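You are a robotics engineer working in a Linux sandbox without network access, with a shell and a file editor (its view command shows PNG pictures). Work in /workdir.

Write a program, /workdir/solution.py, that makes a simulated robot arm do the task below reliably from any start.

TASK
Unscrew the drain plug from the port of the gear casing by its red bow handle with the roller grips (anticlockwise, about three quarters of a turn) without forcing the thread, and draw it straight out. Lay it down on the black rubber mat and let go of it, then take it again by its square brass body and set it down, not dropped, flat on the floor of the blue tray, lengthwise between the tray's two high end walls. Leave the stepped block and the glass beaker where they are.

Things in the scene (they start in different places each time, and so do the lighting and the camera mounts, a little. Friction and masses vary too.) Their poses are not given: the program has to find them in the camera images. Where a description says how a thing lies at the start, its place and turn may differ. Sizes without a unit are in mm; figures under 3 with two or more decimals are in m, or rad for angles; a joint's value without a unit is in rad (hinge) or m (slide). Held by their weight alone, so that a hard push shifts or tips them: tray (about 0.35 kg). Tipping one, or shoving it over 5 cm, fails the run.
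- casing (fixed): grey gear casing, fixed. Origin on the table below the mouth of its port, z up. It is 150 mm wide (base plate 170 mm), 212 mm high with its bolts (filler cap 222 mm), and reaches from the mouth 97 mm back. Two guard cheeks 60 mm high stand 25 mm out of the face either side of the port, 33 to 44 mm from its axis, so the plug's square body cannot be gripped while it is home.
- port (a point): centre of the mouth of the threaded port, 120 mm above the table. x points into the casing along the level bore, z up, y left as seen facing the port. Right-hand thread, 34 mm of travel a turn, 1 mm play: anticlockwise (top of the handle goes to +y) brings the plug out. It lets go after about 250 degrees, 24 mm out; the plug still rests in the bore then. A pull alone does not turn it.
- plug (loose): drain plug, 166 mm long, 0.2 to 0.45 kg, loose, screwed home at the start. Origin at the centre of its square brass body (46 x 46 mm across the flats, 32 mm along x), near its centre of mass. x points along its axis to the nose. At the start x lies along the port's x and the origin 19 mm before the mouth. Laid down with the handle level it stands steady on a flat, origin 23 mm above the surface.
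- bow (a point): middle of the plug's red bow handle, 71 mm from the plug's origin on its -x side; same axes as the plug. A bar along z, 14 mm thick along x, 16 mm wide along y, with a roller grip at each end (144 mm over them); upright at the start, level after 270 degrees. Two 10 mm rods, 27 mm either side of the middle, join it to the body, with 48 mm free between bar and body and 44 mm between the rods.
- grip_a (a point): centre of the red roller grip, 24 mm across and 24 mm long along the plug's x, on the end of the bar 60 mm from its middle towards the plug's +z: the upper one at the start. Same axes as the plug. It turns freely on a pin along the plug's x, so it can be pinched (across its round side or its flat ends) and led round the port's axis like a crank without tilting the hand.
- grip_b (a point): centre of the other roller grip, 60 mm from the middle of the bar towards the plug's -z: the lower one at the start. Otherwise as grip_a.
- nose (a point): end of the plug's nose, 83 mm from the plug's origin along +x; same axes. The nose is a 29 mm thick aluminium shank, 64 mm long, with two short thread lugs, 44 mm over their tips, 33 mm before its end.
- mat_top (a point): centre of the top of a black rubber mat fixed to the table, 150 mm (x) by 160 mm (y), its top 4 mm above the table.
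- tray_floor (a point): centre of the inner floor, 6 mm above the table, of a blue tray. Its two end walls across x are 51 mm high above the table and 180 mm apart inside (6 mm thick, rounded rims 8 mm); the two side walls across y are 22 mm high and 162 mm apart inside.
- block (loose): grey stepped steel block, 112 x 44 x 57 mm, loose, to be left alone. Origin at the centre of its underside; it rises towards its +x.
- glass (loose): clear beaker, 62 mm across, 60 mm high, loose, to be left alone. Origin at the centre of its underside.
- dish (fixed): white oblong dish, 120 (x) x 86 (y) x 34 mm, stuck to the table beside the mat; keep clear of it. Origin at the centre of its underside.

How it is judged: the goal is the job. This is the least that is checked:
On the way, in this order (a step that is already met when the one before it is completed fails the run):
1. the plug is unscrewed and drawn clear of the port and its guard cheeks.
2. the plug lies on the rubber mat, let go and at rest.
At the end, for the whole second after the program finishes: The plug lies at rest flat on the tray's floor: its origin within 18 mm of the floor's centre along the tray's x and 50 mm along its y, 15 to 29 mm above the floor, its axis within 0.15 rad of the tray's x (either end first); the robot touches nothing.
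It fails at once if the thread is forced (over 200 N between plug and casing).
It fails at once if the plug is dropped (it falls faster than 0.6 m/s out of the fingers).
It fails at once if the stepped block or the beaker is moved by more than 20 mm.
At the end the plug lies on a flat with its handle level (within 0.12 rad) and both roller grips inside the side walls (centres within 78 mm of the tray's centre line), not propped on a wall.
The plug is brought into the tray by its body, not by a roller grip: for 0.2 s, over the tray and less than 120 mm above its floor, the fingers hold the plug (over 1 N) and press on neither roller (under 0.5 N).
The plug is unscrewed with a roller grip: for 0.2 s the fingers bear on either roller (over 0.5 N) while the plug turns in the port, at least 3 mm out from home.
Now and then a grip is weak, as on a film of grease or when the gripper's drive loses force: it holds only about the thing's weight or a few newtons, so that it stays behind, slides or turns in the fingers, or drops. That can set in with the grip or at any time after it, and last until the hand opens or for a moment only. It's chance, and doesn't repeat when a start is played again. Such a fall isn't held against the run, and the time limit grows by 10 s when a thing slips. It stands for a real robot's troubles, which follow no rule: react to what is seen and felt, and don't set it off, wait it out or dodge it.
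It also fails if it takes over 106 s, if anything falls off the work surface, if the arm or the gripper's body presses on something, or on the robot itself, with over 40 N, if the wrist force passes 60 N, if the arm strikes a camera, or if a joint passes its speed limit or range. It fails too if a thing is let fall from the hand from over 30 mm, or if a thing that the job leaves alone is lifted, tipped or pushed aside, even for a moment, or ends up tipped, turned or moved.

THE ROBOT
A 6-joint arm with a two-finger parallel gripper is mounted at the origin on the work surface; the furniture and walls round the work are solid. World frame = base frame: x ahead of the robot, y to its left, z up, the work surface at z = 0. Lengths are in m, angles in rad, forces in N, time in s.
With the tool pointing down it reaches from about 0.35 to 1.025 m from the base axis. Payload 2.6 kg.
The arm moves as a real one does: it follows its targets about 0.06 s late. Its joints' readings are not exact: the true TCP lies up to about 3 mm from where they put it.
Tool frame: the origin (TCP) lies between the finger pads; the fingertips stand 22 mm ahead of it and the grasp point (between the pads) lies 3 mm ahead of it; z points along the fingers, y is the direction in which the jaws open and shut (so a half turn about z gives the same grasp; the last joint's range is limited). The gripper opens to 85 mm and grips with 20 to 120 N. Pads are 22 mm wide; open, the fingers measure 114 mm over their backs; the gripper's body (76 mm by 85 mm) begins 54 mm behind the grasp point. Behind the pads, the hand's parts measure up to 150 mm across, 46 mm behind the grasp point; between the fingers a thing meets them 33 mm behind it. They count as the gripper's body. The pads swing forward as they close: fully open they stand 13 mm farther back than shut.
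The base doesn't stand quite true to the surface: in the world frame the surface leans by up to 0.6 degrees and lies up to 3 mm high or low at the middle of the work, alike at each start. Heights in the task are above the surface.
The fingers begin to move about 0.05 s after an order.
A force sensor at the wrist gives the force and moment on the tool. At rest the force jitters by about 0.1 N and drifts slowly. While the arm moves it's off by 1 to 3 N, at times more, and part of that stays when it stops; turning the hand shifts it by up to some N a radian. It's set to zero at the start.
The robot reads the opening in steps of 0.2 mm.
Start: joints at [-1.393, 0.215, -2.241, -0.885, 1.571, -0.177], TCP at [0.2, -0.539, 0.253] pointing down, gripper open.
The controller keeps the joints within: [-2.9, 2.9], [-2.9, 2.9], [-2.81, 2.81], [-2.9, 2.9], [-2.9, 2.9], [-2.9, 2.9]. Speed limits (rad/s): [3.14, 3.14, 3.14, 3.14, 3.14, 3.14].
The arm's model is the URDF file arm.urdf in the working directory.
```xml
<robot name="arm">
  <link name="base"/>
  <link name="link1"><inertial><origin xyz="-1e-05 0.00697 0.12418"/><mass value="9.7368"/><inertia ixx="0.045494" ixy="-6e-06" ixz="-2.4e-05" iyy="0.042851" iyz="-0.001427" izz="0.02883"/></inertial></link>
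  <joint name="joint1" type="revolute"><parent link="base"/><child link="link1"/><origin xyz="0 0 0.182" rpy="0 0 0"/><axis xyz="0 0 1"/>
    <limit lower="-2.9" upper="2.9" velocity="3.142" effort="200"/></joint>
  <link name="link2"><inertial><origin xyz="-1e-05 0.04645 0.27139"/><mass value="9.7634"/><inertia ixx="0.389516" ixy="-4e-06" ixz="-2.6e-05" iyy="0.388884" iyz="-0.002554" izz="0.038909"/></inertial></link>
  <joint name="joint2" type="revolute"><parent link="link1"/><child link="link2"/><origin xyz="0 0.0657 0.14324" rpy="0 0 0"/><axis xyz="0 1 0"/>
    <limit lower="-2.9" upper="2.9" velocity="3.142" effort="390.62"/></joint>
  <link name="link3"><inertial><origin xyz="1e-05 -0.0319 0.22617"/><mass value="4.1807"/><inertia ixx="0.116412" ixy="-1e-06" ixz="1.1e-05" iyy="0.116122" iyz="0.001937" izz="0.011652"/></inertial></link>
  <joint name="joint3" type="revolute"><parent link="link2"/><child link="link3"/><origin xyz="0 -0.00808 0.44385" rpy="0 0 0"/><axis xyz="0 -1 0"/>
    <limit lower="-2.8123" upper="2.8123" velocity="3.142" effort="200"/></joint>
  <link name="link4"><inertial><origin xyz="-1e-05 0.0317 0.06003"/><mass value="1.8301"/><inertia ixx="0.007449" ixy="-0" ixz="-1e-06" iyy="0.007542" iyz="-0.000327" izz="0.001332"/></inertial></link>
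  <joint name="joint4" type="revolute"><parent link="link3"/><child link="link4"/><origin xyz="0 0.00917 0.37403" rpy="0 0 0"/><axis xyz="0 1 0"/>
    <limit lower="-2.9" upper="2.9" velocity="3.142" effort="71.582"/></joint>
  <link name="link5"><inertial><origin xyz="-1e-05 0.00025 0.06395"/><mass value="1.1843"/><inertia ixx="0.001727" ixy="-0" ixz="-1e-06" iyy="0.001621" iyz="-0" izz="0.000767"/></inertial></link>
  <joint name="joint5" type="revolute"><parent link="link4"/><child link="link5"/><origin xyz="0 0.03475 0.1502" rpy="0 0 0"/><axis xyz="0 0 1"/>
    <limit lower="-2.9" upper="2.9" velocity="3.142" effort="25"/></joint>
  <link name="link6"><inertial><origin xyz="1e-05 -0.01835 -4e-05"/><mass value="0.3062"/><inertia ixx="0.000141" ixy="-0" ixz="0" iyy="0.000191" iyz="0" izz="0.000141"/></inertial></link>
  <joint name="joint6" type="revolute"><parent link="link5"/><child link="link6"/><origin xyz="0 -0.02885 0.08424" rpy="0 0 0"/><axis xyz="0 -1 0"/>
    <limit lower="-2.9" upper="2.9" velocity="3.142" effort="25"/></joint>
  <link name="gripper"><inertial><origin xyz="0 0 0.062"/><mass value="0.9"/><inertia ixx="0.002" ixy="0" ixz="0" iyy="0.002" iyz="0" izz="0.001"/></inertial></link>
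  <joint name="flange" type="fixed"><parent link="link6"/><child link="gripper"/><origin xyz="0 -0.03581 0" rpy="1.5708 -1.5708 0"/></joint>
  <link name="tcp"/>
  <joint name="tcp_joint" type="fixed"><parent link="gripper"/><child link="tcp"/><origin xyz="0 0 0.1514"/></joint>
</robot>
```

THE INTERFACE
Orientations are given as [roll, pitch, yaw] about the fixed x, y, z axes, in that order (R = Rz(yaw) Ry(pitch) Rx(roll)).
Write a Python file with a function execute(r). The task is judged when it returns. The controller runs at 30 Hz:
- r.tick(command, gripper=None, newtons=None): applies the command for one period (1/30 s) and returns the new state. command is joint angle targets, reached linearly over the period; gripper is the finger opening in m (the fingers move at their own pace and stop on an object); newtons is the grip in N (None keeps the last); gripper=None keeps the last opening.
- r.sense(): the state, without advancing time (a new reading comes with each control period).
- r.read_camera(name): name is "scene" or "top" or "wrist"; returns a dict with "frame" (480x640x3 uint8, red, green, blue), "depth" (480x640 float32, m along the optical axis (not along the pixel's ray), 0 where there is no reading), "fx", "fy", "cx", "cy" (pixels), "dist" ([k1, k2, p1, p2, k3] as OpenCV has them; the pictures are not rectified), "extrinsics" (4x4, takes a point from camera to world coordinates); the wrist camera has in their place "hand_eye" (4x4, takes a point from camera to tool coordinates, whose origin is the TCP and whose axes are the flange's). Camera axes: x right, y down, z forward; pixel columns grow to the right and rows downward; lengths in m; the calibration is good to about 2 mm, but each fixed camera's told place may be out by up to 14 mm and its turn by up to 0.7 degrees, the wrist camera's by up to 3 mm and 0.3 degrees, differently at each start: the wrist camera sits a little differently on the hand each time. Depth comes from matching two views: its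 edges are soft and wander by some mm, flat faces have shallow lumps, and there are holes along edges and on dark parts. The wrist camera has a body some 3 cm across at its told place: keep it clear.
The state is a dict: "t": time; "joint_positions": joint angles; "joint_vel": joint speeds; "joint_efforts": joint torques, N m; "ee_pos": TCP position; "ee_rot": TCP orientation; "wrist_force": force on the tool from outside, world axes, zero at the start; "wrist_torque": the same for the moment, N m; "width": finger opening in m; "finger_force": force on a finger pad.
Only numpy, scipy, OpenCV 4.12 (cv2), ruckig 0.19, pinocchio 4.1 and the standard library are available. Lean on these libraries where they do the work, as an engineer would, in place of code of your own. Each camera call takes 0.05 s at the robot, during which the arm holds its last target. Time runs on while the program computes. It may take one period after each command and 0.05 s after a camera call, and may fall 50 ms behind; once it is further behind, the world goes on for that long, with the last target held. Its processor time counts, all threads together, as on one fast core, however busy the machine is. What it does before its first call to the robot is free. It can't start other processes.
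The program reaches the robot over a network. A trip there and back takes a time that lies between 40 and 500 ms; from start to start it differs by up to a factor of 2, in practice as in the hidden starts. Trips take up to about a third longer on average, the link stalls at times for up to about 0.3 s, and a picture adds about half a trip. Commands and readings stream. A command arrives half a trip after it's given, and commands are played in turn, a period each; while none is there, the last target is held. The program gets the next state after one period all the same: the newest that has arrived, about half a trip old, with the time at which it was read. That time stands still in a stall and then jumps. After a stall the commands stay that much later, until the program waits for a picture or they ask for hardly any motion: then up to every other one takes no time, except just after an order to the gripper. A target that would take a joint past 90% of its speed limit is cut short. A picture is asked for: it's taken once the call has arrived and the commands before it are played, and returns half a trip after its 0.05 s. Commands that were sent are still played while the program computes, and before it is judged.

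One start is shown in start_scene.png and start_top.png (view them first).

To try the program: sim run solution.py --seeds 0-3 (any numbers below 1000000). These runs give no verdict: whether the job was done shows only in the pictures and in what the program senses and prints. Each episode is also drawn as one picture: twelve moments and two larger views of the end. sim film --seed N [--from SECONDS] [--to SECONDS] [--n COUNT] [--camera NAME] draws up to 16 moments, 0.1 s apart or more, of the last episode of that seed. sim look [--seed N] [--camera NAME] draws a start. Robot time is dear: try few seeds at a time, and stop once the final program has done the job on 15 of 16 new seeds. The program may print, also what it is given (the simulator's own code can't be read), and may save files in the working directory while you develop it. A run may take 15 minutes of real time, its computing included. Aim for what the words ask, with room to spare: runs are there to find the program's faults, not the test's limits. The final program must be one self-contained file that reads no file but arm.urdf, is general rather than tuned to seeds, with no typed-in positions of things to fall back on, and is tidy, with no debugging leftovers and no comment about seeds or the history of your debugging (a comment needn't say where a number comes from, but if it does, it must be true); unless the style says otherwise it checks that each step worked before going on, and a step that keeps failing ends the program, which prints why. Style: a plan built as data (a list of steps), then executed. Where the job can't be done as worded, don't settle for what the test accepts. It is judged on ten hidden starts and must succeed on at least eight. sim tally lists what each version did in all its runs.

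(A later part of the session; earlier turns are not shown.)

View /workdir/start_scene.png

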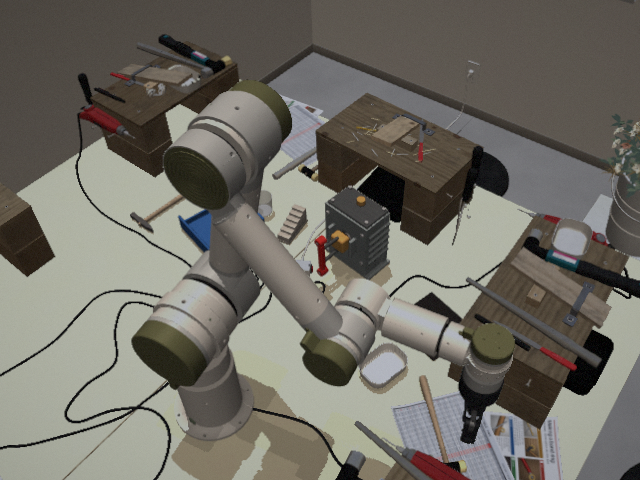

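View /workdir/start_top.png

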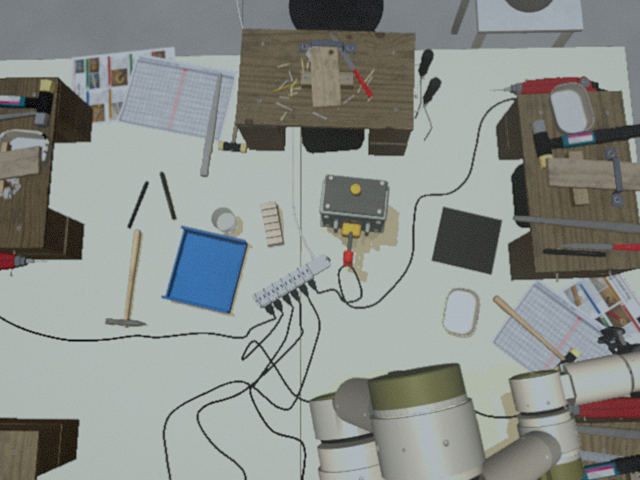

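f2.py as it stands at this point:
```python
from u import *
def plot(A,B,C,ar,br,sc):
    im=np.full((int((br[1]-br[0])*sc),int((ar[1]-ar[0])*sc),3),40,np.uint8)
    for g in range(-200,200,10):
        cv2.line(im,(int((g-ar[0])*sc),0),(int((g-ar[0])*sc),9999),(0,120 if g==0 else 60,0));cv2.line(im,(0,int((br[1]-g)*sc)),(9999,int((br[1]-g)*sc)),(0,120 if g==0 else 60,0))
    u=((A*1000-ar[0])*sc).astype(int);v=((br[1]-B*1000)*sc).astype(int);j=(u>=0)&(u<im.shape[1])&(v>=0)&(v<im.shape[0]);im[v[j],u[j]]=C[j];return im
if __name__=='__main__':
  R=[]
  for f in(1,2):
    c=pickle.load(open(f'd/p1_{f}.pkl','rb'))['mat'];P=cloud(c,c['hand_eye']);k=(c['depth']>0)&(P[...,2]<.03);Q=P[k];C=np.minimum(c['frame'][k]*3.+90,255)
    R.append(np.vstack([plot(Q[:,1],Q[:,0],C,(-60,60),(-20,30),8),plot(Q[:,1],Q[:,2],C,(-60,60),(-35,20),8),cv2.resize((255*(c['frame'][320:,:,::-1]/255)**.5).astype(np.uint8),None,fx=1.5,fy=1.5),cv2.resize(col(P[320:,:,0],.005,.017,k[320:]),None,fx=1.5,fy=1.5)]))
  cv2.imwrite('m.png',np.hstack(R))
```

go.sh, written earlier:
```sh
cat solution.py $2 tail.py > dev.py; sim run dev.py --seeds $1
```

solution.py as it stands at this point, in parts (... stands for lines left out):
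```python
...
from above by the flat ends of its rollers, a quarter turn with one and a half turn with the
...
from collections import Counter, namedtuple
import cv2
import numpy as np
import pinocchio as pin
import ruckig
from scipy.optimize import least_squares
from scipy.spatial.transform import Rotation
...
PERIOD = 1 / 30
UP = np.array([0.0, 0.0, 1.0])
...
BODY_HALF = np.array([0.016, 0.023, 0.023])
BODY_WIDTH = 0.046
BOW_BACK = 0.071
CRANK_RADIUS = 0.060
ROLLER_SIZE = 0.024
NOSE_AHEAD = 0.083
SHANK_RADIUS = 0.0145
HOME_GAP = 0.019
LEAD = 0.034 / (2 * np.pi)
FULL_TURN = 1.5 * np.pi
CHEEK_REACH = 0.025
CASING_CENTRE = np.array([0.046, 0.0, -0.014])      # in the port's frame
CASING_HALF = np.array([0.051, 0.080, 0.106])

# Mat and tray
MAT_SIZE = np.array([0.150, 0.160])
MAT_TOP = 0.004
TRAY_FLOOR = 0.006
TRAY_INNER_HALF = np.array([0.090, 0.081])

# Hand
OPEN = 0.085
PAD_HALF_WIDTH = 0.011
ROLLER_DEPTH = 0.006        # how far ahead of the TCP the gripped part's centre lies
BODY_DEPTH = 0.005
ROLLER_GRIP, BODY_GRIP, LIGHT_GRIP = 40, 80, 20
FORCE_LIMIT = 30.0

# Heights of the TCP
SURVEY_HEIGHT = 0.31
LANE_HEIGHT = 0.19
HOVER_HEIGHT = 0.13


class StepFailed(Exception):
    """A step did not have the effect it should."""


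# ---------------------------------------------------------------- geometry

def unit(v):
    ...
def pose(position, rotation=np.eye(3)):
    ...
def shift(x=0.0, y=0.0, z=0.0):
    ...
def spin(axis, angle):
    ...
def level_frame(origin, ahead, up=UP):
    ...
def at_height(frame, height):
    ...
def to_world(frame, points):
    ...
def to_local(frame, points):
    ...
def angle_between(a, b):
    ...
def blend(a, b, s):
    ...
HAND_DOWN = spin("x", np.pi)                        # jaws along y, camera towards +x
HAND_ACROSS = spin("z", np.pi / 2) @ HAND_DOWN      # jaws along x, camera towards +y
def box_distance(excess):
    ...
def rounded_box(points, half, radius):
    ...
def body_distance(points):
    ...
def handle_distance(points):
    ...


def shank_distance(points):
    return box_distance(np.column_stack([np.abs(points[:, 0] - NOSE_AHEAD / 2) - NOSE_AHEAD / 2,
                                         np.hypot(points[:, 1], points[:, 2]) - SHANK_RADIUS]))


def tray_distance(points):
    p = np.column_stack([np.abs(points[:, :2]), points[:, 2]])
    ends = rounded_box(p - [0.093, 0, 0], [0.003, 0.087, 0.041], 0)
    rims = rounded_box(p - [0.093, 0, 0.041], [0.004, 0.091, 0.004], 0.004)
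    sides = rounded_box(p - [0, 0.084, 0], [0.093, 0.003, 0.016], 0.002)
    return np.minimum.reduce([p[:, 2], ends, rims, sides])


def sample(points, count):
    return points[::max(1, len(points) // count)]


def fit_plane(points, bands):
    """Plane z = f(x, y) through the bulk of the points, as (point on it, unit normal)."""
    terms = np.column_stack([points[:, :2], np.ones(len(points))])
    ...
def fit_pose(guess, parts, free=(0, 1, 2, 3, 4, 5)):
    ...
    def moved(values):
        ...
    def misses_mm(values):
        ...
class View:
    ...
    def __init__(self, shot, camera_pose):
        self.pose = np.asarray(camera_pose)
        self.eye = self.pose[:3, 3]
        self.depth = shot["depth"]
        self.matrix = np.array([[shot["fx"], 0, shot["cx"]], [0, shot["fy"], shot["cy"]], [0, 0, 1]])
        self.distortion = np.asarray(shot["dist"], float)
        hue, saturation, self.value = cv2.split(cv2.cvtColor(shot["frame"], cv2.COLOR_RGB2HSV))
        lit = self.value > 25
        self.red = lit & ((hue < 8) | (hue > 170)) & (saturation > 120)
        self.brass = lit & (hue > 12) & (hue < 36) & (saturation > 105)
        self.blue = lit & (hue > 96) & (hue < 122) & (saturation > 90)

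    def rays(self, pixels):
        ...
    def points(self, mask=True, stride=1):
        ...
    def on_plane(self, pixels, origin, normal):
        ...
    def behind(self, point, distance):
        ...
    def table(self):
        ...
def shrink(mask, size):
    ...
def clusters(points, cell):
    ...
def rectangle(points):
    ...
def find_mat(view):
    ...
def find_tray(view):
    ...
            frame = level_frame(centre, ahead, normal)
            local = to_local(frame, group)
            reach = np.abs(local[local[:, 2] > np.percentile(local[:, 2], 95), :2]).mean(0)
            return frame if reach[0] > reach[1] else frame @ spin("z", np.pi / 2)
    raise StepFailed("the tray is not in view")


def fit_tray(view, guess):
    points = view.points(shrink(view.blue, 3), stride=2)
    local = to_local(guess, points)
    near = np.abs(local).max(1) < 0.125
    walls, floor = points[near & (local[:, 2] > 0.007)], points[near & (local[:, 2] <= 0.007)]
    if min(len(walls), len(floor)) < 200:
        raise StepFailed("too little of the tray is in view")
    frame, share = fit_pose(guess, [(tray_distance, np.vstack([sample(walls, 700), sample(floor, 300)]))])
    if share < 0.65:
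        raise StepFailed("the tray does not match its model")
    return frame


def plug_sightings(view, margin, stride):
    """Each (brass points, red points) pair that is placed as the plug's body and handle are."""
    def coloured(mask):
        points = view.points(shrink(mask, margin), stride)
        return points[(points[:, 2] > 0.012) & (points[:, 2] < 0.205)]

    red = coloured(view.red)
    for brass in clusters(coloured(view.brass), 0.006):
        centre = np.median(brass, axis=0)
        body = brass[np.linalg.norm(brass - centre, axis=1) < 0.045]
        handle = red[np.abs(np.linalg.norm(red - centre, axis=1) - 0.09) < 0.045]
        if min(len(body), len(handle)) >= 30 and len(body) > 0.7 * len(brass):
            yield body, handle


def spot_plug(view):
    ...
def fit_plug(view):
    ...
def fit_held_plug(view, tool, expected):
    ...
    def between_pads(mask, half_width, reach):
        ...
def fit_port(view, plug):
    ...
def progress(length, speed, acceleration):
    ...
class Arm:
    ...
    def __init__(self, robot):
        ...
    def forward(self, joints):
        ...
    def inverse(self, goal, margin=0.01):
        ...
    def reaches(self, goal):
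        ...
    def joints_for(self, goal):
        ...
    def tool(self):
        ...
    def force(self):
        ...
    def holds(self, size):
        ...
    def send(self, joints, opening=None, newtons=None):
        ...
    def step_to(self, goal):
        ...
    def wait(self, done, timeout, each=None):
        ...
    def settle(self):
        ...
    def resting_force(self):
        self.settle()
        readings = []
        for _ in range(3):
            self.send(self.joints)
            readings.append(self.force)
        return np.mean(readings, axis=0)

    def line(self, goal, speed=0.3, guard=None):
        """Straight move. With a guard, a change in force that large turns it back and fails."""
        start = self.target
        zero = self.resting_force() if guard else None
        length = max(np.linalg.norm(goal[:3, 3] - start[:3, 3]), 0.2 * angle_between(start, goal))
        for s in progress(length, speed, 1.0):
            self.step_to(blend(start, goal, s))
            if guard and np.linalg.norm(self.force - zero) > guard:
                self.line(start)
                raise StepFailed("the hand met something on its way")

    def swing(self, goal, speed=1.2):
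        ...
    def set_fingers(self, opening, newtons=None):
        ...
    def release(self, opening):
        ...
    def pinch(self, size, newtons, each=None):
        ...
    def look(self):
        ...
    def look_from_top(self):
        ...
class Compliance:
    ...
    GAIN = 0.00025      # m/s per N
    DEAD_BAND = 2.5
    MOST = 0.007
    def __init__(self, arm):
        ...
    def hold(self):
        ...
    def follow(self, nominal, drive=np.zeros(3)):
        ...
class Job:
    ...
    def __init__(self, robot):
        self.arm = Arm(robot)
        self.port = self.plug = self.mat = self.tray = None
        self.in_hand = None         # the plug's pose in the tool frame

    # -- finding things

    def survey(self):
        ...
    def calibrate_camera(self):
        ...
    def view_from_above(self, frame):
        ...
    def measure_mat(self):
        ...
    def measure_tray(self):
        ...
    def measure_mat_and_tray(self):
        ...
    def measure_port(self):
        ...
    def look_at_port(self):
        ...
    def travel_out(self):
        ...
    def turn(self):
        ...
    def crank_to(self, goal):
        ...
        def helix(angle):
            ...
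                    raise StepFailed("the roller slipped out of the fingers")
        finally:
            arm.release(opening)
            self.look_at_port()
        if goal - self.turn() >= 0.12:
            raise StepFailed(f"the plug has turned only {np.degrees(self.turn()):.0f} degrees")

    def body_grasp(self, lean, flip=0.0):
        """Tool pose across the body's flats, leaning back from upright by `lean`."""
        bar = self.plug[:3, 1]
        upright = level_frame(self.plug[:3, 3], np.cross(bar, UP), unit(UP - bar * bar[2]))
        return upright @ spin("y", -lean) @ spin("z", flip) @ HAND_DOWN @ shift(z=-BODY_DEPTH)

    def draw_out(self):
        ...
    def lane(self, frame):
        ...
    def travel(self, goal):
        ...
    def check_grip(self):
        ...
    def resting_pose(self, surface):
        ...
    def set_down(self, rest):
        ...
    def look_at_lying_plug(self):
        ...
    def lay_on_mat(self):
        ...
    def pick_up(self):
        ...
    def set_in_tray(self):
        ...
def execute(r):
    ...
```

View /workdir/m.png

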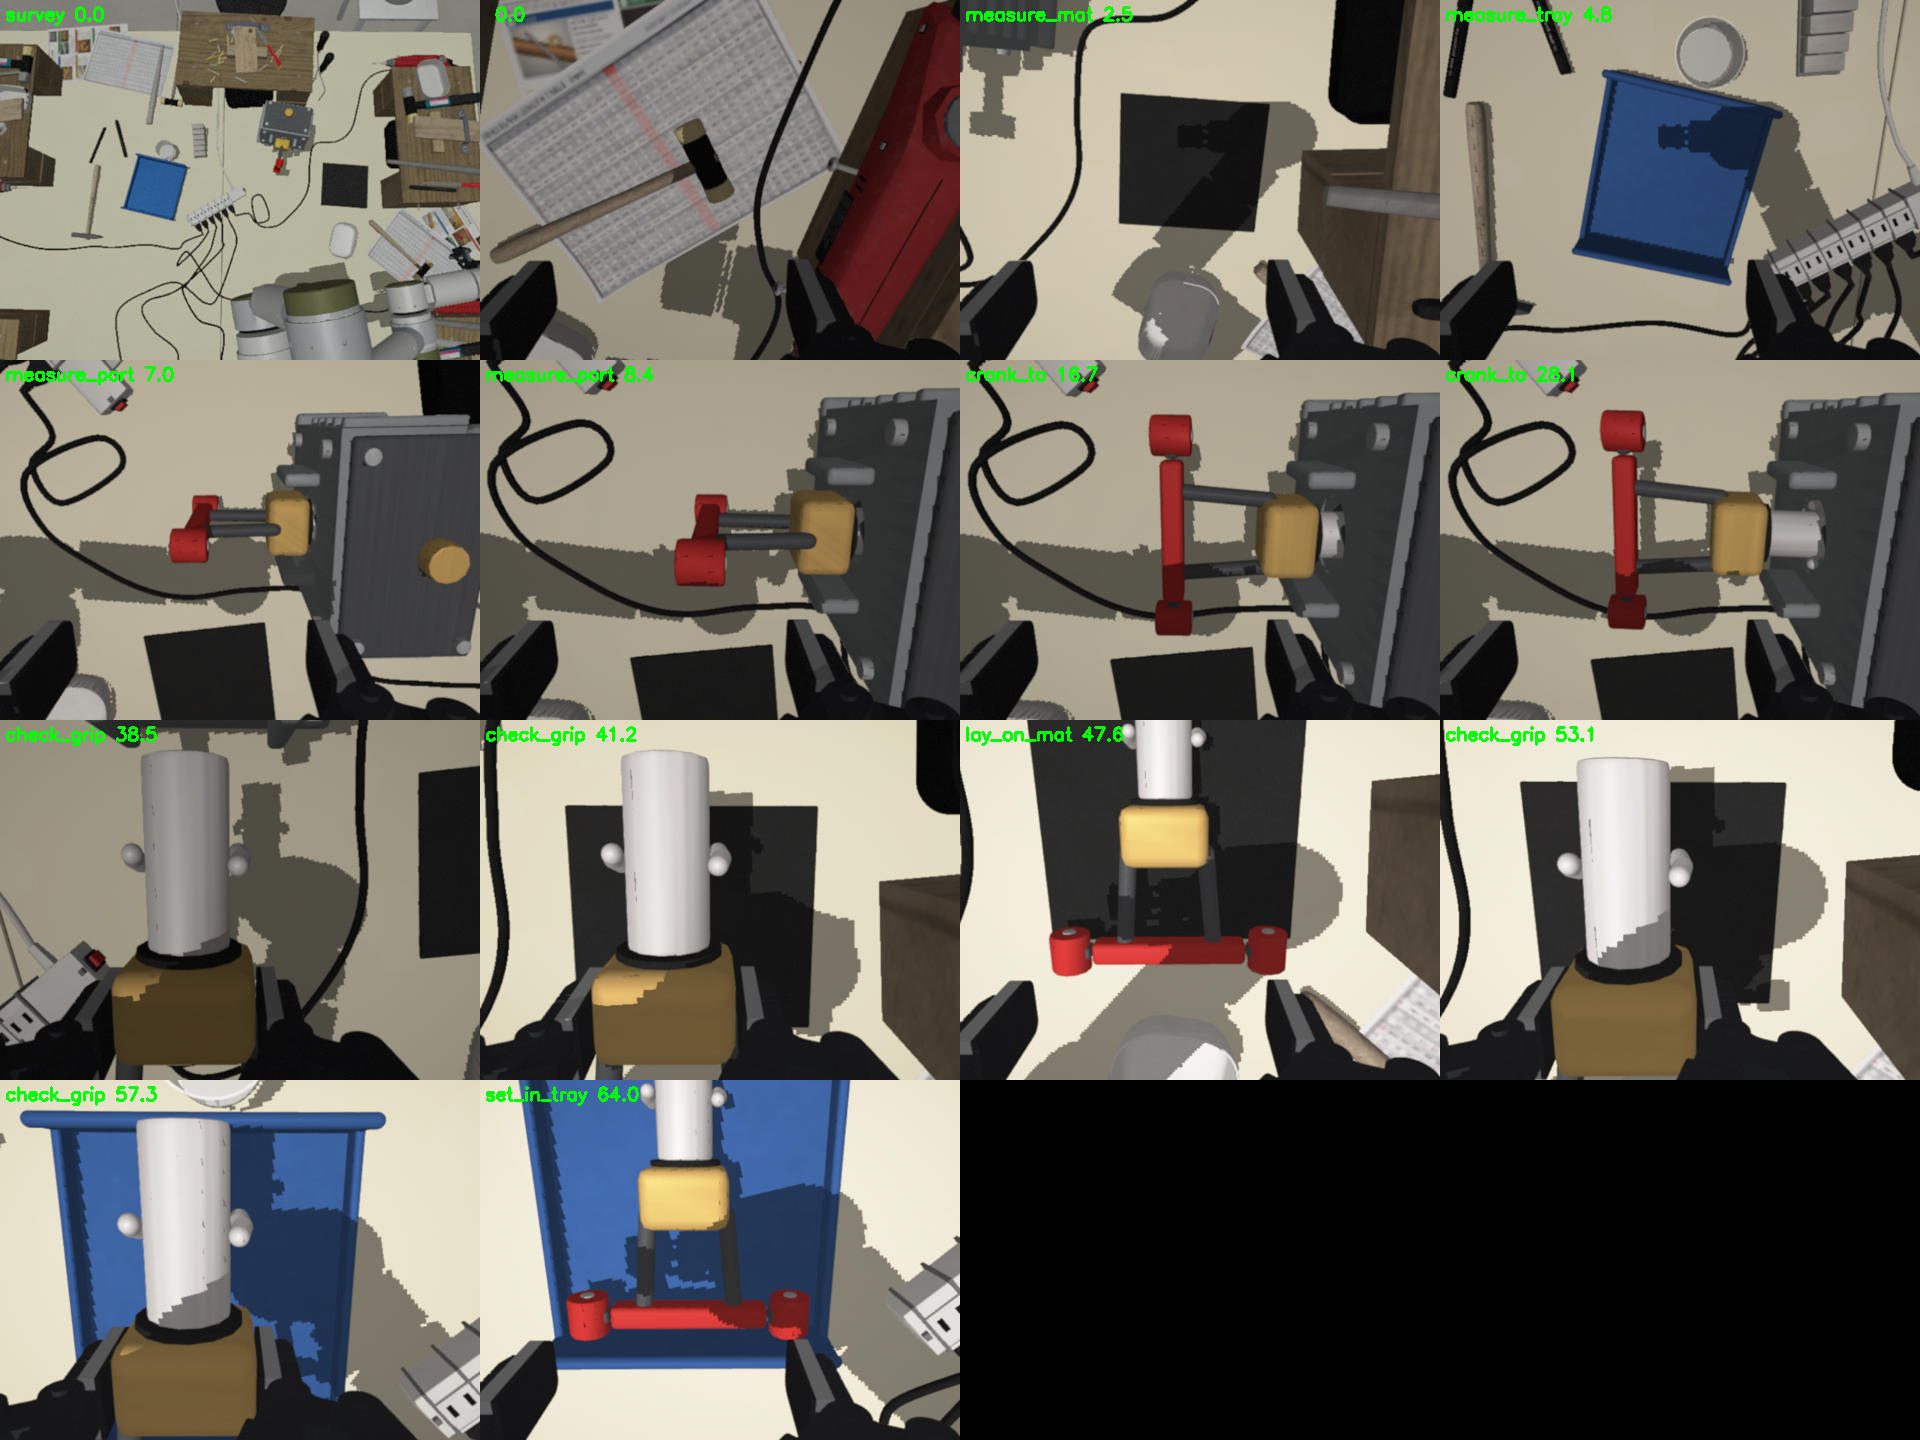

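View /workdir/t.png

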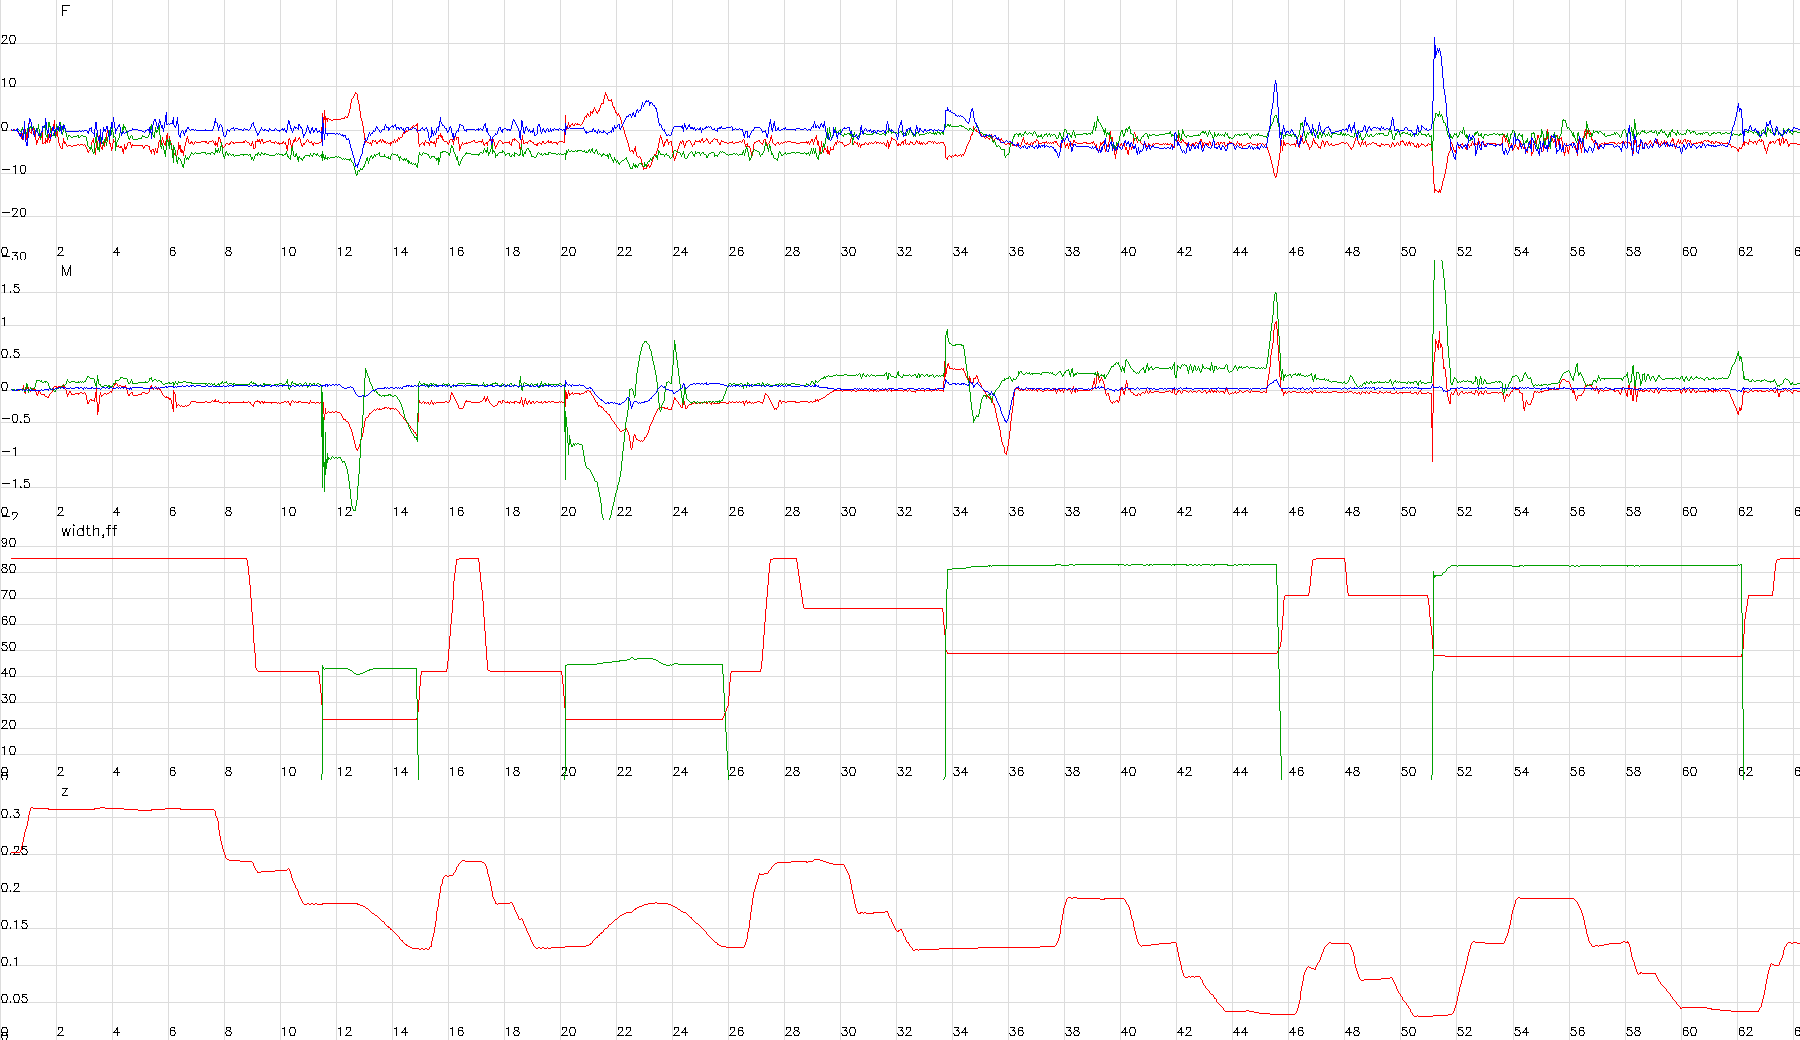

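```bash
cd /workdir; cat > t2.py <<'E'
from solution import *
from f2 import plot
import pickle,sys
np.set_printoptions(suppress=True, precision=1, linewidth=170)
def f(T): return 'None' if T is None else f"{T[:3,3]*1000} {Rotation.from_matrix(T[:3,:3]).as_euler('xyz',degrees=True)}"
W=lambda c:View(c,c['tool']@c['fix']@c['hand_eye'])
if __name__=='__main__':
  L,S=pickle.load(open(sys.argv[1],'rb'))
  v=W(S[3]);g=find_tray(v);print(f(g));R=[]
  T0=fit_tray(W(S[13]),g)
  for i in(3,12,13):
    v=W(S[i])
    for d in(-.006,-.003,0,.003,.006):print(i,d,f(fit_tray(v,T0@shift(d,d))))
    P=to_local(T0,v.points(shrink(v.blue,3)));a=P[abs(P[:,1])<.07];b=P[abs(P[:,0])<.07]
    R.append(np.hstack([plot(a[:,0],a[:,2],np.full((len(a),3),255),(-110,110),(-10,55),4),plot(b[:,1],b[:,2],np.full((len(b),3),255),(-110,110),(-10,55),4)]))
  cv2.imwrite('m.png',np.vstack(R))
E
python3 t2.py d/r_76538.pkl
```

View /workdir/m.png

```text
[458.4 370.8  10.9] [  0.1   0.7 -12.9]
3 -0.006 [462.6 369.8  10.3] [  0.1   0.7 -13. ]
3 -0.003 [468.3 368.4  10.5] [  0.1   0.6 -13. ]
3 0 [468.3 368.4  10.5] [  0.1   0.6 -13. ]
3 0.003 [462.6 369.8  10.3] [  0.1   0.7 -13. ]
3 0.006 [462.6 369.8  10.3] [  0.1   0.7 -13. ]
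12 -0.006 [464.6 369.6  10.8] [  0.2   0.7 -13.2]
12 -0.003 [464.6 369.6  10.8] [  0.2   0.7 -13.2]
12 0 [464.6 369.6  10.8] [  0.2   0.7 -13.2]
12 0.003 [464.6 369.6  10.8] [  0.2   0.7 -13.2]
12 0.006 [464.6 369.6  10.8] [  0.2   0.7 -13.2]
13 -0.006 [464.  369.9   9.7] [  0.2   0.7 -13. ]
13 -0.003 [464.  369.9   9.7] [  0.2   0.7 -13. ]
13 0 [469.8 368.6   9.7] [  0.2   0.9 -13. ]
13 0.003 [464.  369.9   9.7] [  0.2   0.7 -13. ]
13 0.006 [464.  369.9   9.7] [  0.2   0.7 -13. ]
```

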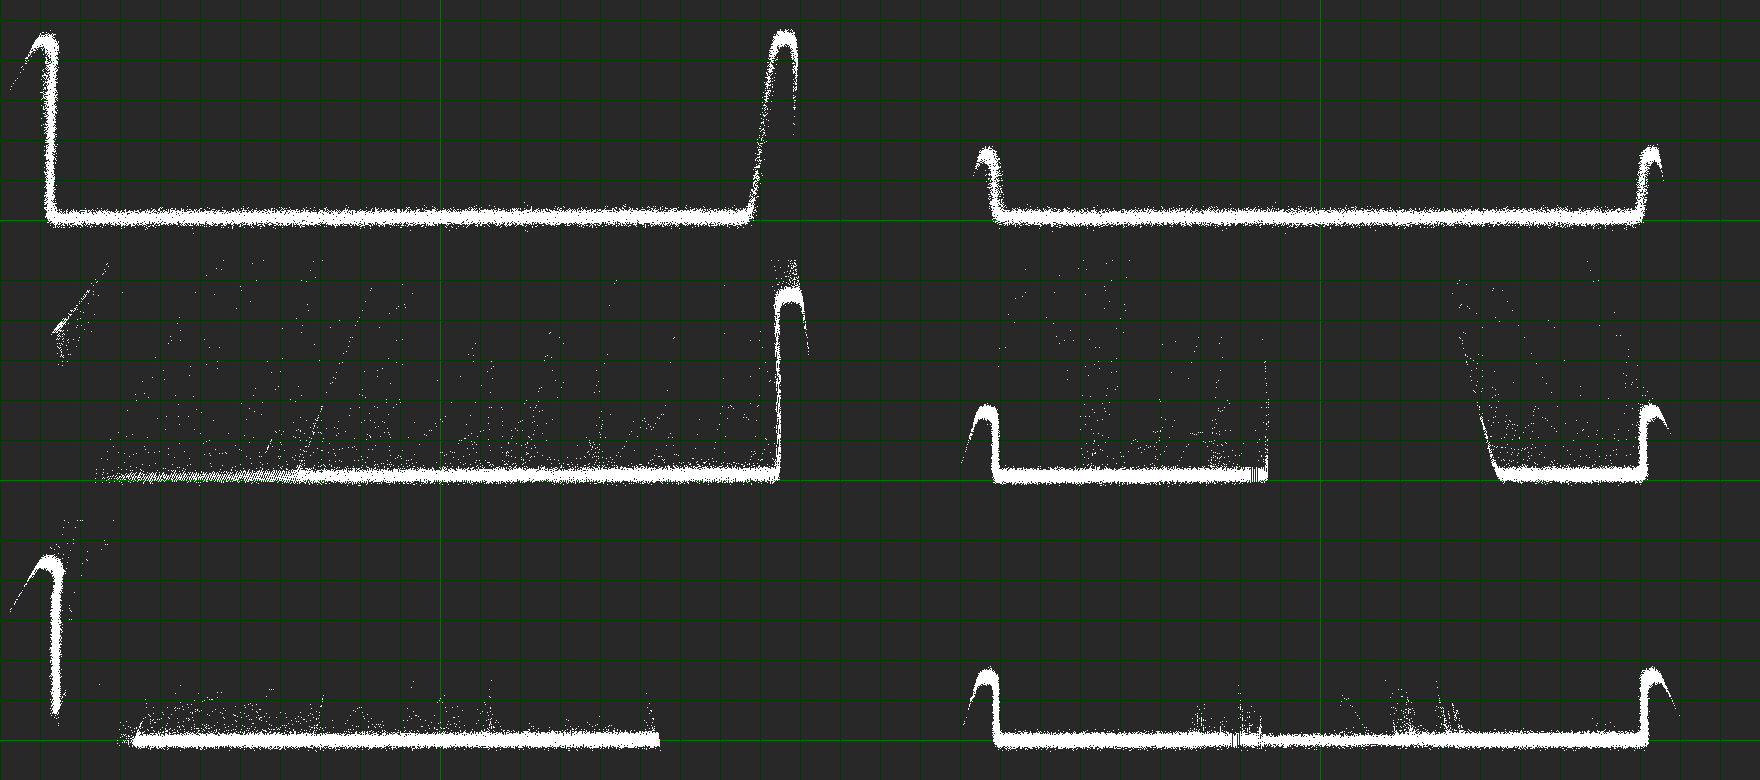

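```bash
cd /workdir; cat > ed.py <<'E'
s=open('solution.py').read()
def rep(a,b):
    global s
    assert s.count(a)==1,(s.count(a),a); s=s.replace(a,b)
def span(a,b,new):
    global s
    i=s.index(a); j=s.index(b,i) if b else len(s); s=s[:i]+new+s[j:]
def save(): open('solution.py','w').write(s)
E
cat > e1.py <<'E'
from ed import *
rep('''BODY_DEPTH = 0.005
ROLLER_GRIP, BODY_GRIP, LIGHT_GRIP = 40, 80, 20
FORCE_LIMIT = 30.0
''','''BODY_DEPTH = 0.006
BODY_FORWARD = 0.005        # the pads sit this far towards the nose, clear of the rods' ends
BODY_OPENING = 0.066
ROLLER_GRIP, BODY_GRIP, LIGHT_GRIP = 40, 80, 20
FORCE_LIMIT = 32.0
MOST_LEAN = 0.3
HAND_BOXES = [              # centre and half size in the tool frame: fingers, knuckles, body, camera
    ([0, 0, -0.010], [0.014, 0.048, 0.029]),
    ([0, 0, -0.090], [0.020, 0.075, 0.050]),
    ([0, 0, -0.150], [0.040, 0.045, 0.104]),
    ([0.076, 0.019, -0.150], [0.018, 0.018, 0.048])]
''')
span('def tray_distance','def sample','''def tray_distance(points):
    """Distance to the floor and the walls' inner faces."""
    return np.minimum(points[:, 2], (TRAY_INNER_HALF - np.abs(points[:, :2])).min(1))


def hand_distance(points):
    return np.min([rounded_box(points - centre, half, 0) for centre, half in HAND_BOXES], axis=0)


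''')
rep('(saturation > 105)','(saturation > np.where(self.value > 220, 70, 105))')
span('def fit_tray','def plug_sightings','''def fit_tray(view, frame):
    """Refine the tray's frame on its floor and on those inner faces that the camera can see."""
    points = view.points(shrink(view.blue, 3), stride=2)
    for _ in range(2):
        local, eye = to_local(frame, points), to_local(frame, view.eye)
        inside = TRAY_INNER_HALF - np.abs(local[:, :2])
        facing = np.sign(local[:, :2]) * eye[:2] < TRAY_INNER_HALF - 0.004
        wall = facing & (np.abs(inside) < 0.014) & (inside[:, ::-1] > 0.014)
        wall &= (local[:, 2:] > 0.004) & (local[:, 2:] < [0.038, 0.012])
        floor = (inside.min(1) > 0.015) & (np.abs(local[:, 2]) < 0.007)
        groups = [points[wall[:, 0]], points[wall[:, 1]], points[floor]]
        if min(map(len, groups)) < 40:
            raise StepFailed("too little of the tray is in view")
        frame, share = fit_pose(frame, [(tray_distance, sample(group, 250)) for group in groups])
    if share < 0.65:
        raise StepFailed("the tray does not match its model")
    return frame


''')
span('    def line(self','    def swing','''    def line(self, goal, speed=0.3, guard=None, check=None):
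        """Straight move. It turns back and fails if the force changes by `guard` or `check` fails."""
        start = self.target
        zero = self.resting_force() if guard else None
        length = max(np.linalg.norm(goal[:3, 3] - start[:3, 3]),
                     0.2 * np.abs(self.joints_for(goal) - self.joints).max())
        try:
            for s in progress(length, speed, 1.0):
                self.step_to(blend(start, goal, s))
                if guard and np.linalg.norm(self.force - zero) > guard:
                    raise StepFailed("the hand met something on its way")
                if check:
                    check()
        except StepFailed:
            self.swing(start)
            raise

''')
rep('''        self.in_hand = None         # the plug's pose in the tool frame
''','''        self.in_hand = None         # the plug's pose in the tool frame
        self.obstacles = np.empty((0, 3))
        self.drawn_out = self.was_on_mat = False
        self.parked = at_height(self.arm.target, SURVEY_HEIGHT)     # out of the top camera's way
''')
span('    def body_grasp',None,'''    def quarter_turn(self):
        self.crank_to(np.pi / 2)

    def half_turn(self):
        self.crank_to(FULL_TURN)

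    def body_grasp(self, lean, flip=0.0, forward=BODY_FORWARD):
        """Tool pose across the body's flats, leaning from upright towards the handle by `lean`."""
        bar = self.plug[:3, 1]
        upright = level_frame(to_world(self.plug, [forward, 0, 0]), np.cross(bar, UP), unit(UP - bar * bar[2]))
        return upright @ spin("y", -lean) @ spin("z", flip) @ HAND_DOWN @ shift(z=-BODY_DEPTH)

    def close_on_body(self, grasp):
        """Close lightly, as the pads swing forward and would press the plug on what bears it."""
        arm = self.arm
        arm.set_fingers(BODY_OPENING)
        arm.line(grasp @ shift(z=-0.05))
        arm.line(grasp, 0.06, guard=12)
        hand = Compliance(arm)
        arm.pinch(BODY_WIDTH, LIGHT_GRIP, hand.hold)
        arm.set_fingers(0.0, BODY_GRIP)
        self.in_hand = np.linalg.inv(grasp) @ self.plug
        return hand

    def draw_out(self):
        """Take the body, leaning away from the casing; line the plug up with the bore and pull."""
        arm, port = self.arm, self.port
        axis = port[:3, 0]
        gap = HOME_GAP + self.travel_out()
        grasp = self.body_grasp(0.14, forward=min(BODY_FORWARD, gap - CHEEK_REACH - PAD_HALF_WIDTH - 0.005))
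        arm.swing(grasp @ shift(z=-0.11))
        hand = self.close_on_body(grasp)
        aligned = port @ shift(-gap) @ np.linalg.inv(self.in_hand)
        for s in progress(angle_between(grasp, aligned) + 0.02, 0.2, 1.0):
            hand.follow(blend(grasp, aligned, s))
        pull = NOSE_AHEAD + CHEEK_REACH + 0.008 - gap
        while not arm.reaches(shift(*(-pull * axis)) @ aligned) and gap + pull > NOSE_AHEAD + 0.015:
            pull -= 0.002
        for s in progress(pull, 0.035, 0.1):
            hand.follow(shift(*(-s * pull * axis)) @ aligned, axis)
            if gap + s * pull < RESTING_GAP:
                self.feel_grip()
        self.drawn_out = True
        arm.line(self.lane(arm.target))
        self.see_grip()

    # -- carrying

    def lane(self, frame):
        """Upright pose on the arc round the base on which a held plug clears the casing."""
        corners = to_world(self.port, [[0, y, 0] for y in (-CASING_HALF[1], 0, CASING_HALF[1])])
        radius = max(np.linalg.norm(corners[:, :2], axis=1).min() - 0.125, INNER_REACH)
        return level_frame(np.r_[radius * unit(frame[:2, 3]), LANE_HEIGHT], frame[:3, 0]) @ HAND_DOWN

    def travel(self, goal):
        arm = self.arm
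        if np.linalg.norm(goal[:3, 3] - arm.target[:3, 3]) > 0.12 or angle_between(arm.target, goal) > 0.8:
            arm.line(self.lane(arm.target))
            arm.swing(self.lane(goal), 0.9)
        arm.swing(goal, 0.9)

    def feel_grip(self):
        if not self.arm.holds(BODY_WIDTH):
            raise StepFailed("the plug slipped in the fingers")

    def feel_plug(self):
        if self.arm.state["width"] < 0.01:
            raise StepFailed("the plug fell out of the fingers")

    def see_grip(self):
        """Measure how the plug sits in the hand."""
        arm = self.arm
        view = arm.look()
        self.feel_plug()
        seen = fit_held_plug(view, arm.target, arm.target @ self.in_hand)
        if seen is None:
            raise StepFailed("the plug is no longer square in the hand")
        self.in_hand = np.linalg.inv(arm.target) @ seen

    def resting_pose(self, surface):
        """Tool pose that has the held plug flat on the middle of the surface, either end first.

        Also gives the tilt that remains if the plug has swung further than the hand may lean."""
        tool_in_plug = np.linalg.inv(self.in_hand)
        lean = np.arctan2(tool_in_plug[0, 2], -tool_in_plug[2, 2])
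        for most in np.linspace(MOST_LEAN, 0, 7):
            tilt = lean - np.clip(lean, -most, most)
            options = [surface @ shift(z=BODY_HALF[2]) @ spin("z", yaw) @ spin("y", tilt) @ tool_in_plug
                       for yaw in (0, np.pi)]
            rest = max(options, key=lambda tool: tool[0, 0] + 0.5 * tool[1, 0])
            if self.arm.reaches(rest) and self.arm.reaches(at_height(rest, HOVER_HEIGHT)):
                return rest, tilt
        raise StepFailed("the arm cannot reach the place for the plug")

    def bring_over(self, surface):
        self.travel(at_height(self.resting_pose(surface)[0], HOVER_HEIGHT))
        self.see_grip()
        return self.resting_pose(surface)

    def set_down(self, rest, tilt=0.0):
        """Lower the plug until the surface bears it, and let go.

        A tilted plug is held lightly, so that it swings level about the end that lands first."""
        arm = self.arm
        if abs(tilt) > 0.03:
            arm.line(shift(z=0.015 + NOSE_AHEAD * abs(np.sin(tilt))) @ rest)
            arm.set_fingers(0.0, LIGHT_GRIP)
            arm.line(shift(z=0.004) @ rest, 0.02, guard=25, check=self.feel_plug)
        else:
            arm.line(shift(z=0.055) @ rest)
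            arm.line(shift(z=0.004) @ rest, 0.04, guard=8, check=self.feel_plug)
        zero = arm.resting_force()
        while arm.force[2] - zero[2] < 4 and arm.target[2, 3] > rest[2, 3] - 0.006:
            arm.step_to(shift(z=-0.004 * PERIOD) @ arm.target)
        arm.line(at_height(arm.target, arm.tool[2, 3]))
        self.let_go()

    def let_go(self):
        arm = self.arm
        arm.release(np.clip(arm.state["width"] + 0.012, BODY_OPENING, OPEN))
        if self.in_hand is not None:
            self.plug, self.in_hand = arm.target @ self.in_hand, None
        if arm.target[2, 3] < 0.09:
            arm.line(at_height(arm.target, 0.10))

    def look_at_lying_plug(self, surface):
        """Measure the plug just let go; fails unless it lies flat on the surface."""
        arm = self.arm
        middle = level_frame(to_world(self.plug, [-0.03, 0, 0]), arm.target[:3, 0])
        station = at_height(middle @ shift(-0.02) @ HAND_DOWN, HOVER_HEIGHT)
        station[:2, 3] *= max(1, INNER_REACH / np.linalg.norm(station[:2, 3]))
        arm.set_fingers(OPEN)
        arm.swing(station)
        view = arm.look()
        self.plug = fit_plug(view)
        self.obstacles = np.empty((0, 3))
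        lying = np.linalg.inv(surface) @ self.plug
        if abs(lying[2, 3] - BODY_HALF[2]) > 0.005 or lying[2, 2] < np.cos(0.07):
            raise StepFailed("the plug does not lie flat")
        return view

    def lay_on_mat(self):
        self.set_down(*self.bring_over(self.mat))
        self.look_at_lying_plug(self.mat)
        if np.any(np.abs(to_local(self.mat, self.plug[:3, 3])[:2]) > MAT_SIZE / 2 - 0.03):
            raise StepFailed("the plug does not lie on the middle of the mat")
        self.was_on_mat = True

    def choose_grasp(self):
        """The most upright grasp in reach that is clear of things, or else the clearest."""
        def merit(option):
            lean, grasp = option
            distances = np.sort(hand_distance(to_local(grasp, self.obstacles)))
            room = min(distances[4], 0.008) if len(distances) > 4 else 0.008
            return room - 0.008 * abs(lean) + 0.001 * grasp[0, 0]

        options = [(lean, self.body_grasp(lean, flip))
                   for lean in (0, 0.15, -0.15, 0.3, -0.3, 0.5, -0.5) for flip in (0, np.pi)]
        for _, grasp in sorted(options, key=merit, reverse=True):
            above = (grasp @ shift(z=-0.10), at_height(grasp, HOVER_HEIGHT))
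            if grasp[2, 2] < -0.7 and all(map(self.arm.reaches, (grasp, *above))):
                return grasp
        raise StepFailed("the plug lies where its body cannot be gripped")

    def pick_up(self):
        arm = self.arm
        grasp = self.choose_grasp()
        if np.linalg.norm(grasp[:3, 3] - arm.target[:3, 3]) > 0.13 or angle_between(grasp, arm.target) > 0.4:
            self.travel(grasp @ shift(z=-0.10))
        self.close_on_body(grasp)
        arm.line(grasp @ shift(z=-0.10), 0.15)
        self.see_grip()

    def set_in_tray(self):
        rest, tilt = self.bring_over(self.tray)
        if abs(tilt) > 0.03:
            raise StepFailed("the plug has swung too far to go between the tray's walls")
        self.feel_grip()
        self.set_down(rest)
        self.tray = fit_tray(self.look_at_lying_plug(self.tray), self.tray)
        lying = np.linalg.inv(self.tray) @ self.plug
        if np.abs(lying[:2, 3]).max() > 0.012 or abs(lying[1, 0]) > 0.1:
            raise StepFailed("the plug does not lie lengthwise in the middle of the tray")

    # -- after a failed step: each gives the name of the step to go on with

    def find_loose_plug(self):
        """Look below the hand, else with the top camera; note what stands round the plug."""
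        arm = self.arm
        last = arm.target
        arm.set_fingers(OPEN)
        arm.swing(self.lane(last))
        try:
            view = self.view_from_above(last @ shift(-0.03))
            self.plug = fit_plug(view)
        except StepFailed:
            arm.swing(self.parked)
            arm.settle()
            view = self.view_from_above(spot_plug(arm.look_from_top()) @ shift(-0.03))
            self.plug = fit_plug(view)
        origin, normal = view.table()
        points = view.points(view.depth > 0.19, stride=4)
        local = to_local(self.plug, points)
        apart = np.minimum.reduce([handle_distance(local), shank_distance(local),
                                   rounded_box(local, [BOW_BACK, 0.028, 0.023], 0)]) > 0.01
        casing = CASING_CENTRE + CASING_HALF * np.mgrid[-1:1:7j, -1:1:15j, -1:1:21j].reshape(3, -1).T
        self.obstacles = np.vstack([points[apart & ((points - origin) @ normal > 0.015)],
                                    to_world(self.port, casing)])
        if np.linalg.norm(self.plug[:3, 3] - self.tray[:3, 3]) < 0.25:
            self.measure_tray()
        arm.swing(at_height(self.lane(arm.target), SURVEY_HEIGHT))

    def recover(self):
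        arm = self.arm
        if not self.drawn_out:
            self.let_go()
            try:
                self.look_at_port()
            except StepFailed:
                self.drawn_out = True
            else:
                self.drawn_out = abs(to_local(self.port, self.plug[:3, 3])[2]) > 0.04
            if not self.drawn_out:
                return "quarter turn"
        if self.in_hand is not None and arm.state["width"] > 0.01:
            try:
                self.see_grip()
                return "lay on mat"
            except StepFailed:
                self.shed()
        self.let_go()
        self.find_loose_plug()
        if np.linalg.norm(to_local(self.port, self.plug[:3, 3])[1:]) < 0.04:
            self.drawn_out = False
            self.look_at_port()
            return "quarter turn"
        if self.was_on_mat:
            return "take by body"
        self.pick_up()
        return "lay on mat"

    def shed(self):
        """Lower a plug that hangs in an unknown way onto the mat, by feel."""
        arm = self.arm
        self.travel(at_height(self.mat @ HAND_DOWN, LANE_HEIGHT))
        zero = arm.resting_force()
        arm.set_fingers(0.0, LIGHT_GRIP)
        while (np.linalg.norm(arm.force - zero) < 10 and arm.state["width"] > 0.01
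               and arm.target[2, 3] > self.mat[2, 3] + BODY_HALF[2] + BODY_DEPTH):
            arm.step_to(shift(z=-0.025 * PERIOD) @ arm.target)


# Each action checks its own result and raises StepFailed. Then the step's recovery, if it has
# one, finds out how things stand and names the step to go on with; otherwise it is tried again.
Step = namedtuple("Step", "name action recovery tries")

PLAN = [
    Step("survey", Job.survey, None, 3),
    Step("calibrate wrist camera", Job.calibrate_camera, None, 3),
    Step("measure mat and tray", Job.measure_mat_and_tray, None, 3),
    Step("measure port", Job.measure_port, None, 3),
    Step("quarter turn", Job.quarter_turn, None, 4),
    Step("half turn", Job.half_turn, None, 4),
    Step("draw out", Job.draw_out, Job.recover, 4),
    Step("lay on mat", Job.lay_on_mat, Job.recover, 4),
    Step("take by body", Job.pick_up, Job.recover, 4),
    Step("set in tray", Job.set_in_tray, Job.recover, 4),
]


def execute(r):
    job = Job(r)
    names = [step.name for step in PLAN]
    failures = Counter()
    index, recovering = 0, False
    while index < len(PLAN):
        step = PLAN[index]
        try:
            if recovering:
                index, recovering = names.index(step.recovery(job)), False
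            else:
                step.action(job)
                index += 1
        except StepFailed as reason:
            failures[step.name] += 1
            print(f"{job.arm.state['t']:.1f} s, {step.name}: {reason}")
            if failures[step.name] >= step.tries:
                print(f"Stopping: '{step.name}' failed {step.tries} times.")
                return
            recovering = step.recovery is not None
    print(f"{job.arm.state['t']:.1f} s: the plug lies in the tray.")
''')
rep('CHEEK_REACH = 0.025\n','CHEEK_REACH = 0.025\nRESTING_GAP = 0.065         # with its origin nearer the mouth than this, the plug may be let go\n')
rep('HOVER_HEIGHT = 0.13\n','HOVER_HEIGHT = 0.13\nINNER_REACH = 0.415\n')
rep('# Heights of the TCP','# Heights of the TCP, and how near the base it may come at them')
save()
E
python3 e1.py; python3 t2.py d/r_76538.pkl; rm verbose; sh go.sh 1-4
```

```text
[458.4 370.8  10.9] [  0.1   0.7 -12.9]
3 -0.006 [462.6 369.9  10.4] [  0.4   1.  -13. ]
3 -0.003 [462.6 369.8  10.4] [ -0.    0.9 -13. ]
3 0 [462.6 369.9  10.5] [  0.   1. -13.]
3 0.003 [462.7 369.9  10.5] [  0.3   0.8 -13. ]
3 0.006 [462.6 369.9  10.4] [  0.    0.9 -13. ]
12 -0.006 [464.6 369.6  10.9] [  0.2   0.5 -13.2]
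12 -0.003 [464.6 369.6  10.8] [  0.2   0.5 -13.2]
12 0 [464.6 369.6  10.8] [  0.3   0.5 -13.2]
12 0.003 [464.6 369.6  10.8] [  0.2   0.5 -13.2]
12 0.006 [464.6 369.6  10.7] [  0.2   0.5 -13.2]
13 -0.006 [464.  370.    9.8] [  0.1   0.8 -13.1]
13 -0.003 [464.  370.    9.7] [  0.2   0.8 -13.1]
13 0 [464.  370.    9.8] [  0.1   0.8 -13.1]
13 0.003 [464.  370.    9.7] [  0.1   0.8 -13.2]
13 0.006 [464.  370.    9.8] [  0.1   0.8 -13.2]
seed 1: ran (65.03 s, 0.06 s of it while the program computed)
  peaks (forces smoothed over 0.04 s; joint_speed as a share of its limit): {'wrist_N': 12.64, 'joint_speed': 0.71}
  printed:
       #2.9 measure_tray F10 [ 472.  -283.     6.9] [ 0.5  0.9 -1.7]
       #8.9 measure_port F7 [570.1 -33.  117.6] [ 0.4  0.8 12.9]
       #17.2 crank_to F10 turn 91.5 [-27.7  -2.    1.6] [-1.5 -1.7 -0.1]
       #27.8 crank_to F11 turn 269.2 [-46.6  -0.7  -0.9] [ 0.8 -3.3 -0.9]
       #37.8 draw_out F8 
       #47.4 lay_on_mat F13 [-0.6  0.4 22.7] [ 0.1 -0.1 -0.2]
       #52.8 pick_up F8 
       #63.6 set_in_tray F9 [-2.3 -0.3 22.9] [-0.1 -0.   0. ] tray [ 473.9 -283.2    6.9] [ 0.4  0.7 -1.5]
    63.6 s: the plug lies in the tray.
       log d/r_75925.pkl min q3 -2.69
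seed 2: ran (82.04 s, 0.09 s of it while the program computed)
  peaks (forces smoothed over 0.04 s; joint_speed as a share of its limit): {'wrist_N': 16.13, 'joint_speed': 0.7}
  printed:
       #3.0 measure_tray F7 [ 460.5 -283.8    4.5] [ 0.   0.7 -6.7]
       #10.2 measure_port F5 [549.5  22.8 118.7] [0.3 0.4 5.5]
       #18.5 crank_to F12 turn 90.1 [-27.9  -0.9  -0.2] [-0.1 -1.6  0.1]
       #30.0 crank_to F14 turn 269.3 [-46.1  -0.5  -2.3] [ 0.7 -3.  -0.9]
       #40.6 draw_out F9 
       #50.6 lay_on_mat F16 [-1.  -0.8 23.2] [ 0.1 -0.2  0.1]
       #56.4 pick_up F5 
    56.4 s, take by body: the plug fell out of the fingers
       #69.5 pick_up F7 
       #80.6 set_in_tray F10 [-1.7 -2.3 23.2] [ 0.3 -0.3 -0.1] tray [ 462.2 -282.9    5.2] [-0.1  0.8 -6.6]
    80.6 s: the plug lies in the tray.
       log d/r_78647.pkl min q3 -2.75
seed 3: ran (68.1 s, 0.05 s of it while the program computed)
  peaks (forces smoothed over 0.04 s; joint_speed as a share of its limit): {'wrist_N': 15.61, 'joint_speed': 0.71}
  printed:
       #5.6 measure_tray F5 [521.5 363.5  11.7] [ 0.3  0.7 12.7]
       #9.5 measure_port F5 [593.5  31.9 121. ] [0.1 0.7 2.3]
       #18.0 crank_to F11 turn 91.1 [-28.2  -1.1  -0.5] [-1.1 -1.5  0.2]
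       #29.2 crank_to F13 turn 269.4 [-46.3  -0.4  -2.2] [ 0.6 -3.  -1. ]
       #39.8 draw_out F9 
       #49.6 lay_on_mat F16 [-0.7  0.1 22.3] [ 0.2 -0.1  0.2]
       #55.0 pick_up F11 
       #66.6 set_in_tray F8 [-1.6  0.5 22.9] [-0.2 -0.2 -0.1] tray [522.7 363.9   9.7] [ 0.5  0.8 12.8]
    66.6 s: the plug lies in the tray.
       log d/r_77347.pkl min q3 -2.63
seed 4: ran (66.31 s, 0.11 s of it while the program computed)
  peaks (forces smoothed over 0.04 s; joint_speed as a share of its limit): {'wrist_N': 22.25, 'joint_speed': 0.69}
  printed:
       #3.0 measure_tray F5 [ 481.8 -288.5    2.9] [ 0.1  1.  -8. ]
       #9.2 measure_port F6 [623.8  33.7 115.6] [ 0.   0.8 -6.4]
       #18.1 crank_to F26 turn 91.3 [-27.8  -1.4  -0.3] [-1.3 -1.5  0. ]
       #29.1 crank_to F9 turn 270.0 [-45.5  -0.2  -1. ] [-0.  -3.  -1.3]
       #39.0 draw_out F9 
       #48.4 lay_on_mat F14 [-1.6 -0.  21.9] [-0.1 -0.2  0.2]
       #54.0 pick_up F6 
       #64.8 set_in_tray F11 [-3.1 -0.2 23. ] [-0.  -0.1  0.2] tray [ 484.4 -289.4    3.8] [ 0.2  0.8 -8.2]
    64.8 s: the plug lies in the tray.
       log d/r_80021.pkl min q3 -2.54
seed 1 drawn, picture: /workdir/pics/film_8_1.png
seed 2 drawn, picture: /workdir/pics/film_8_2.png
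seed 3 drawn, picture: /workdir/pics/film_8_3.png
seed 4 drawn, picture: /workdir/pics/film_8_4.png
4 run
```

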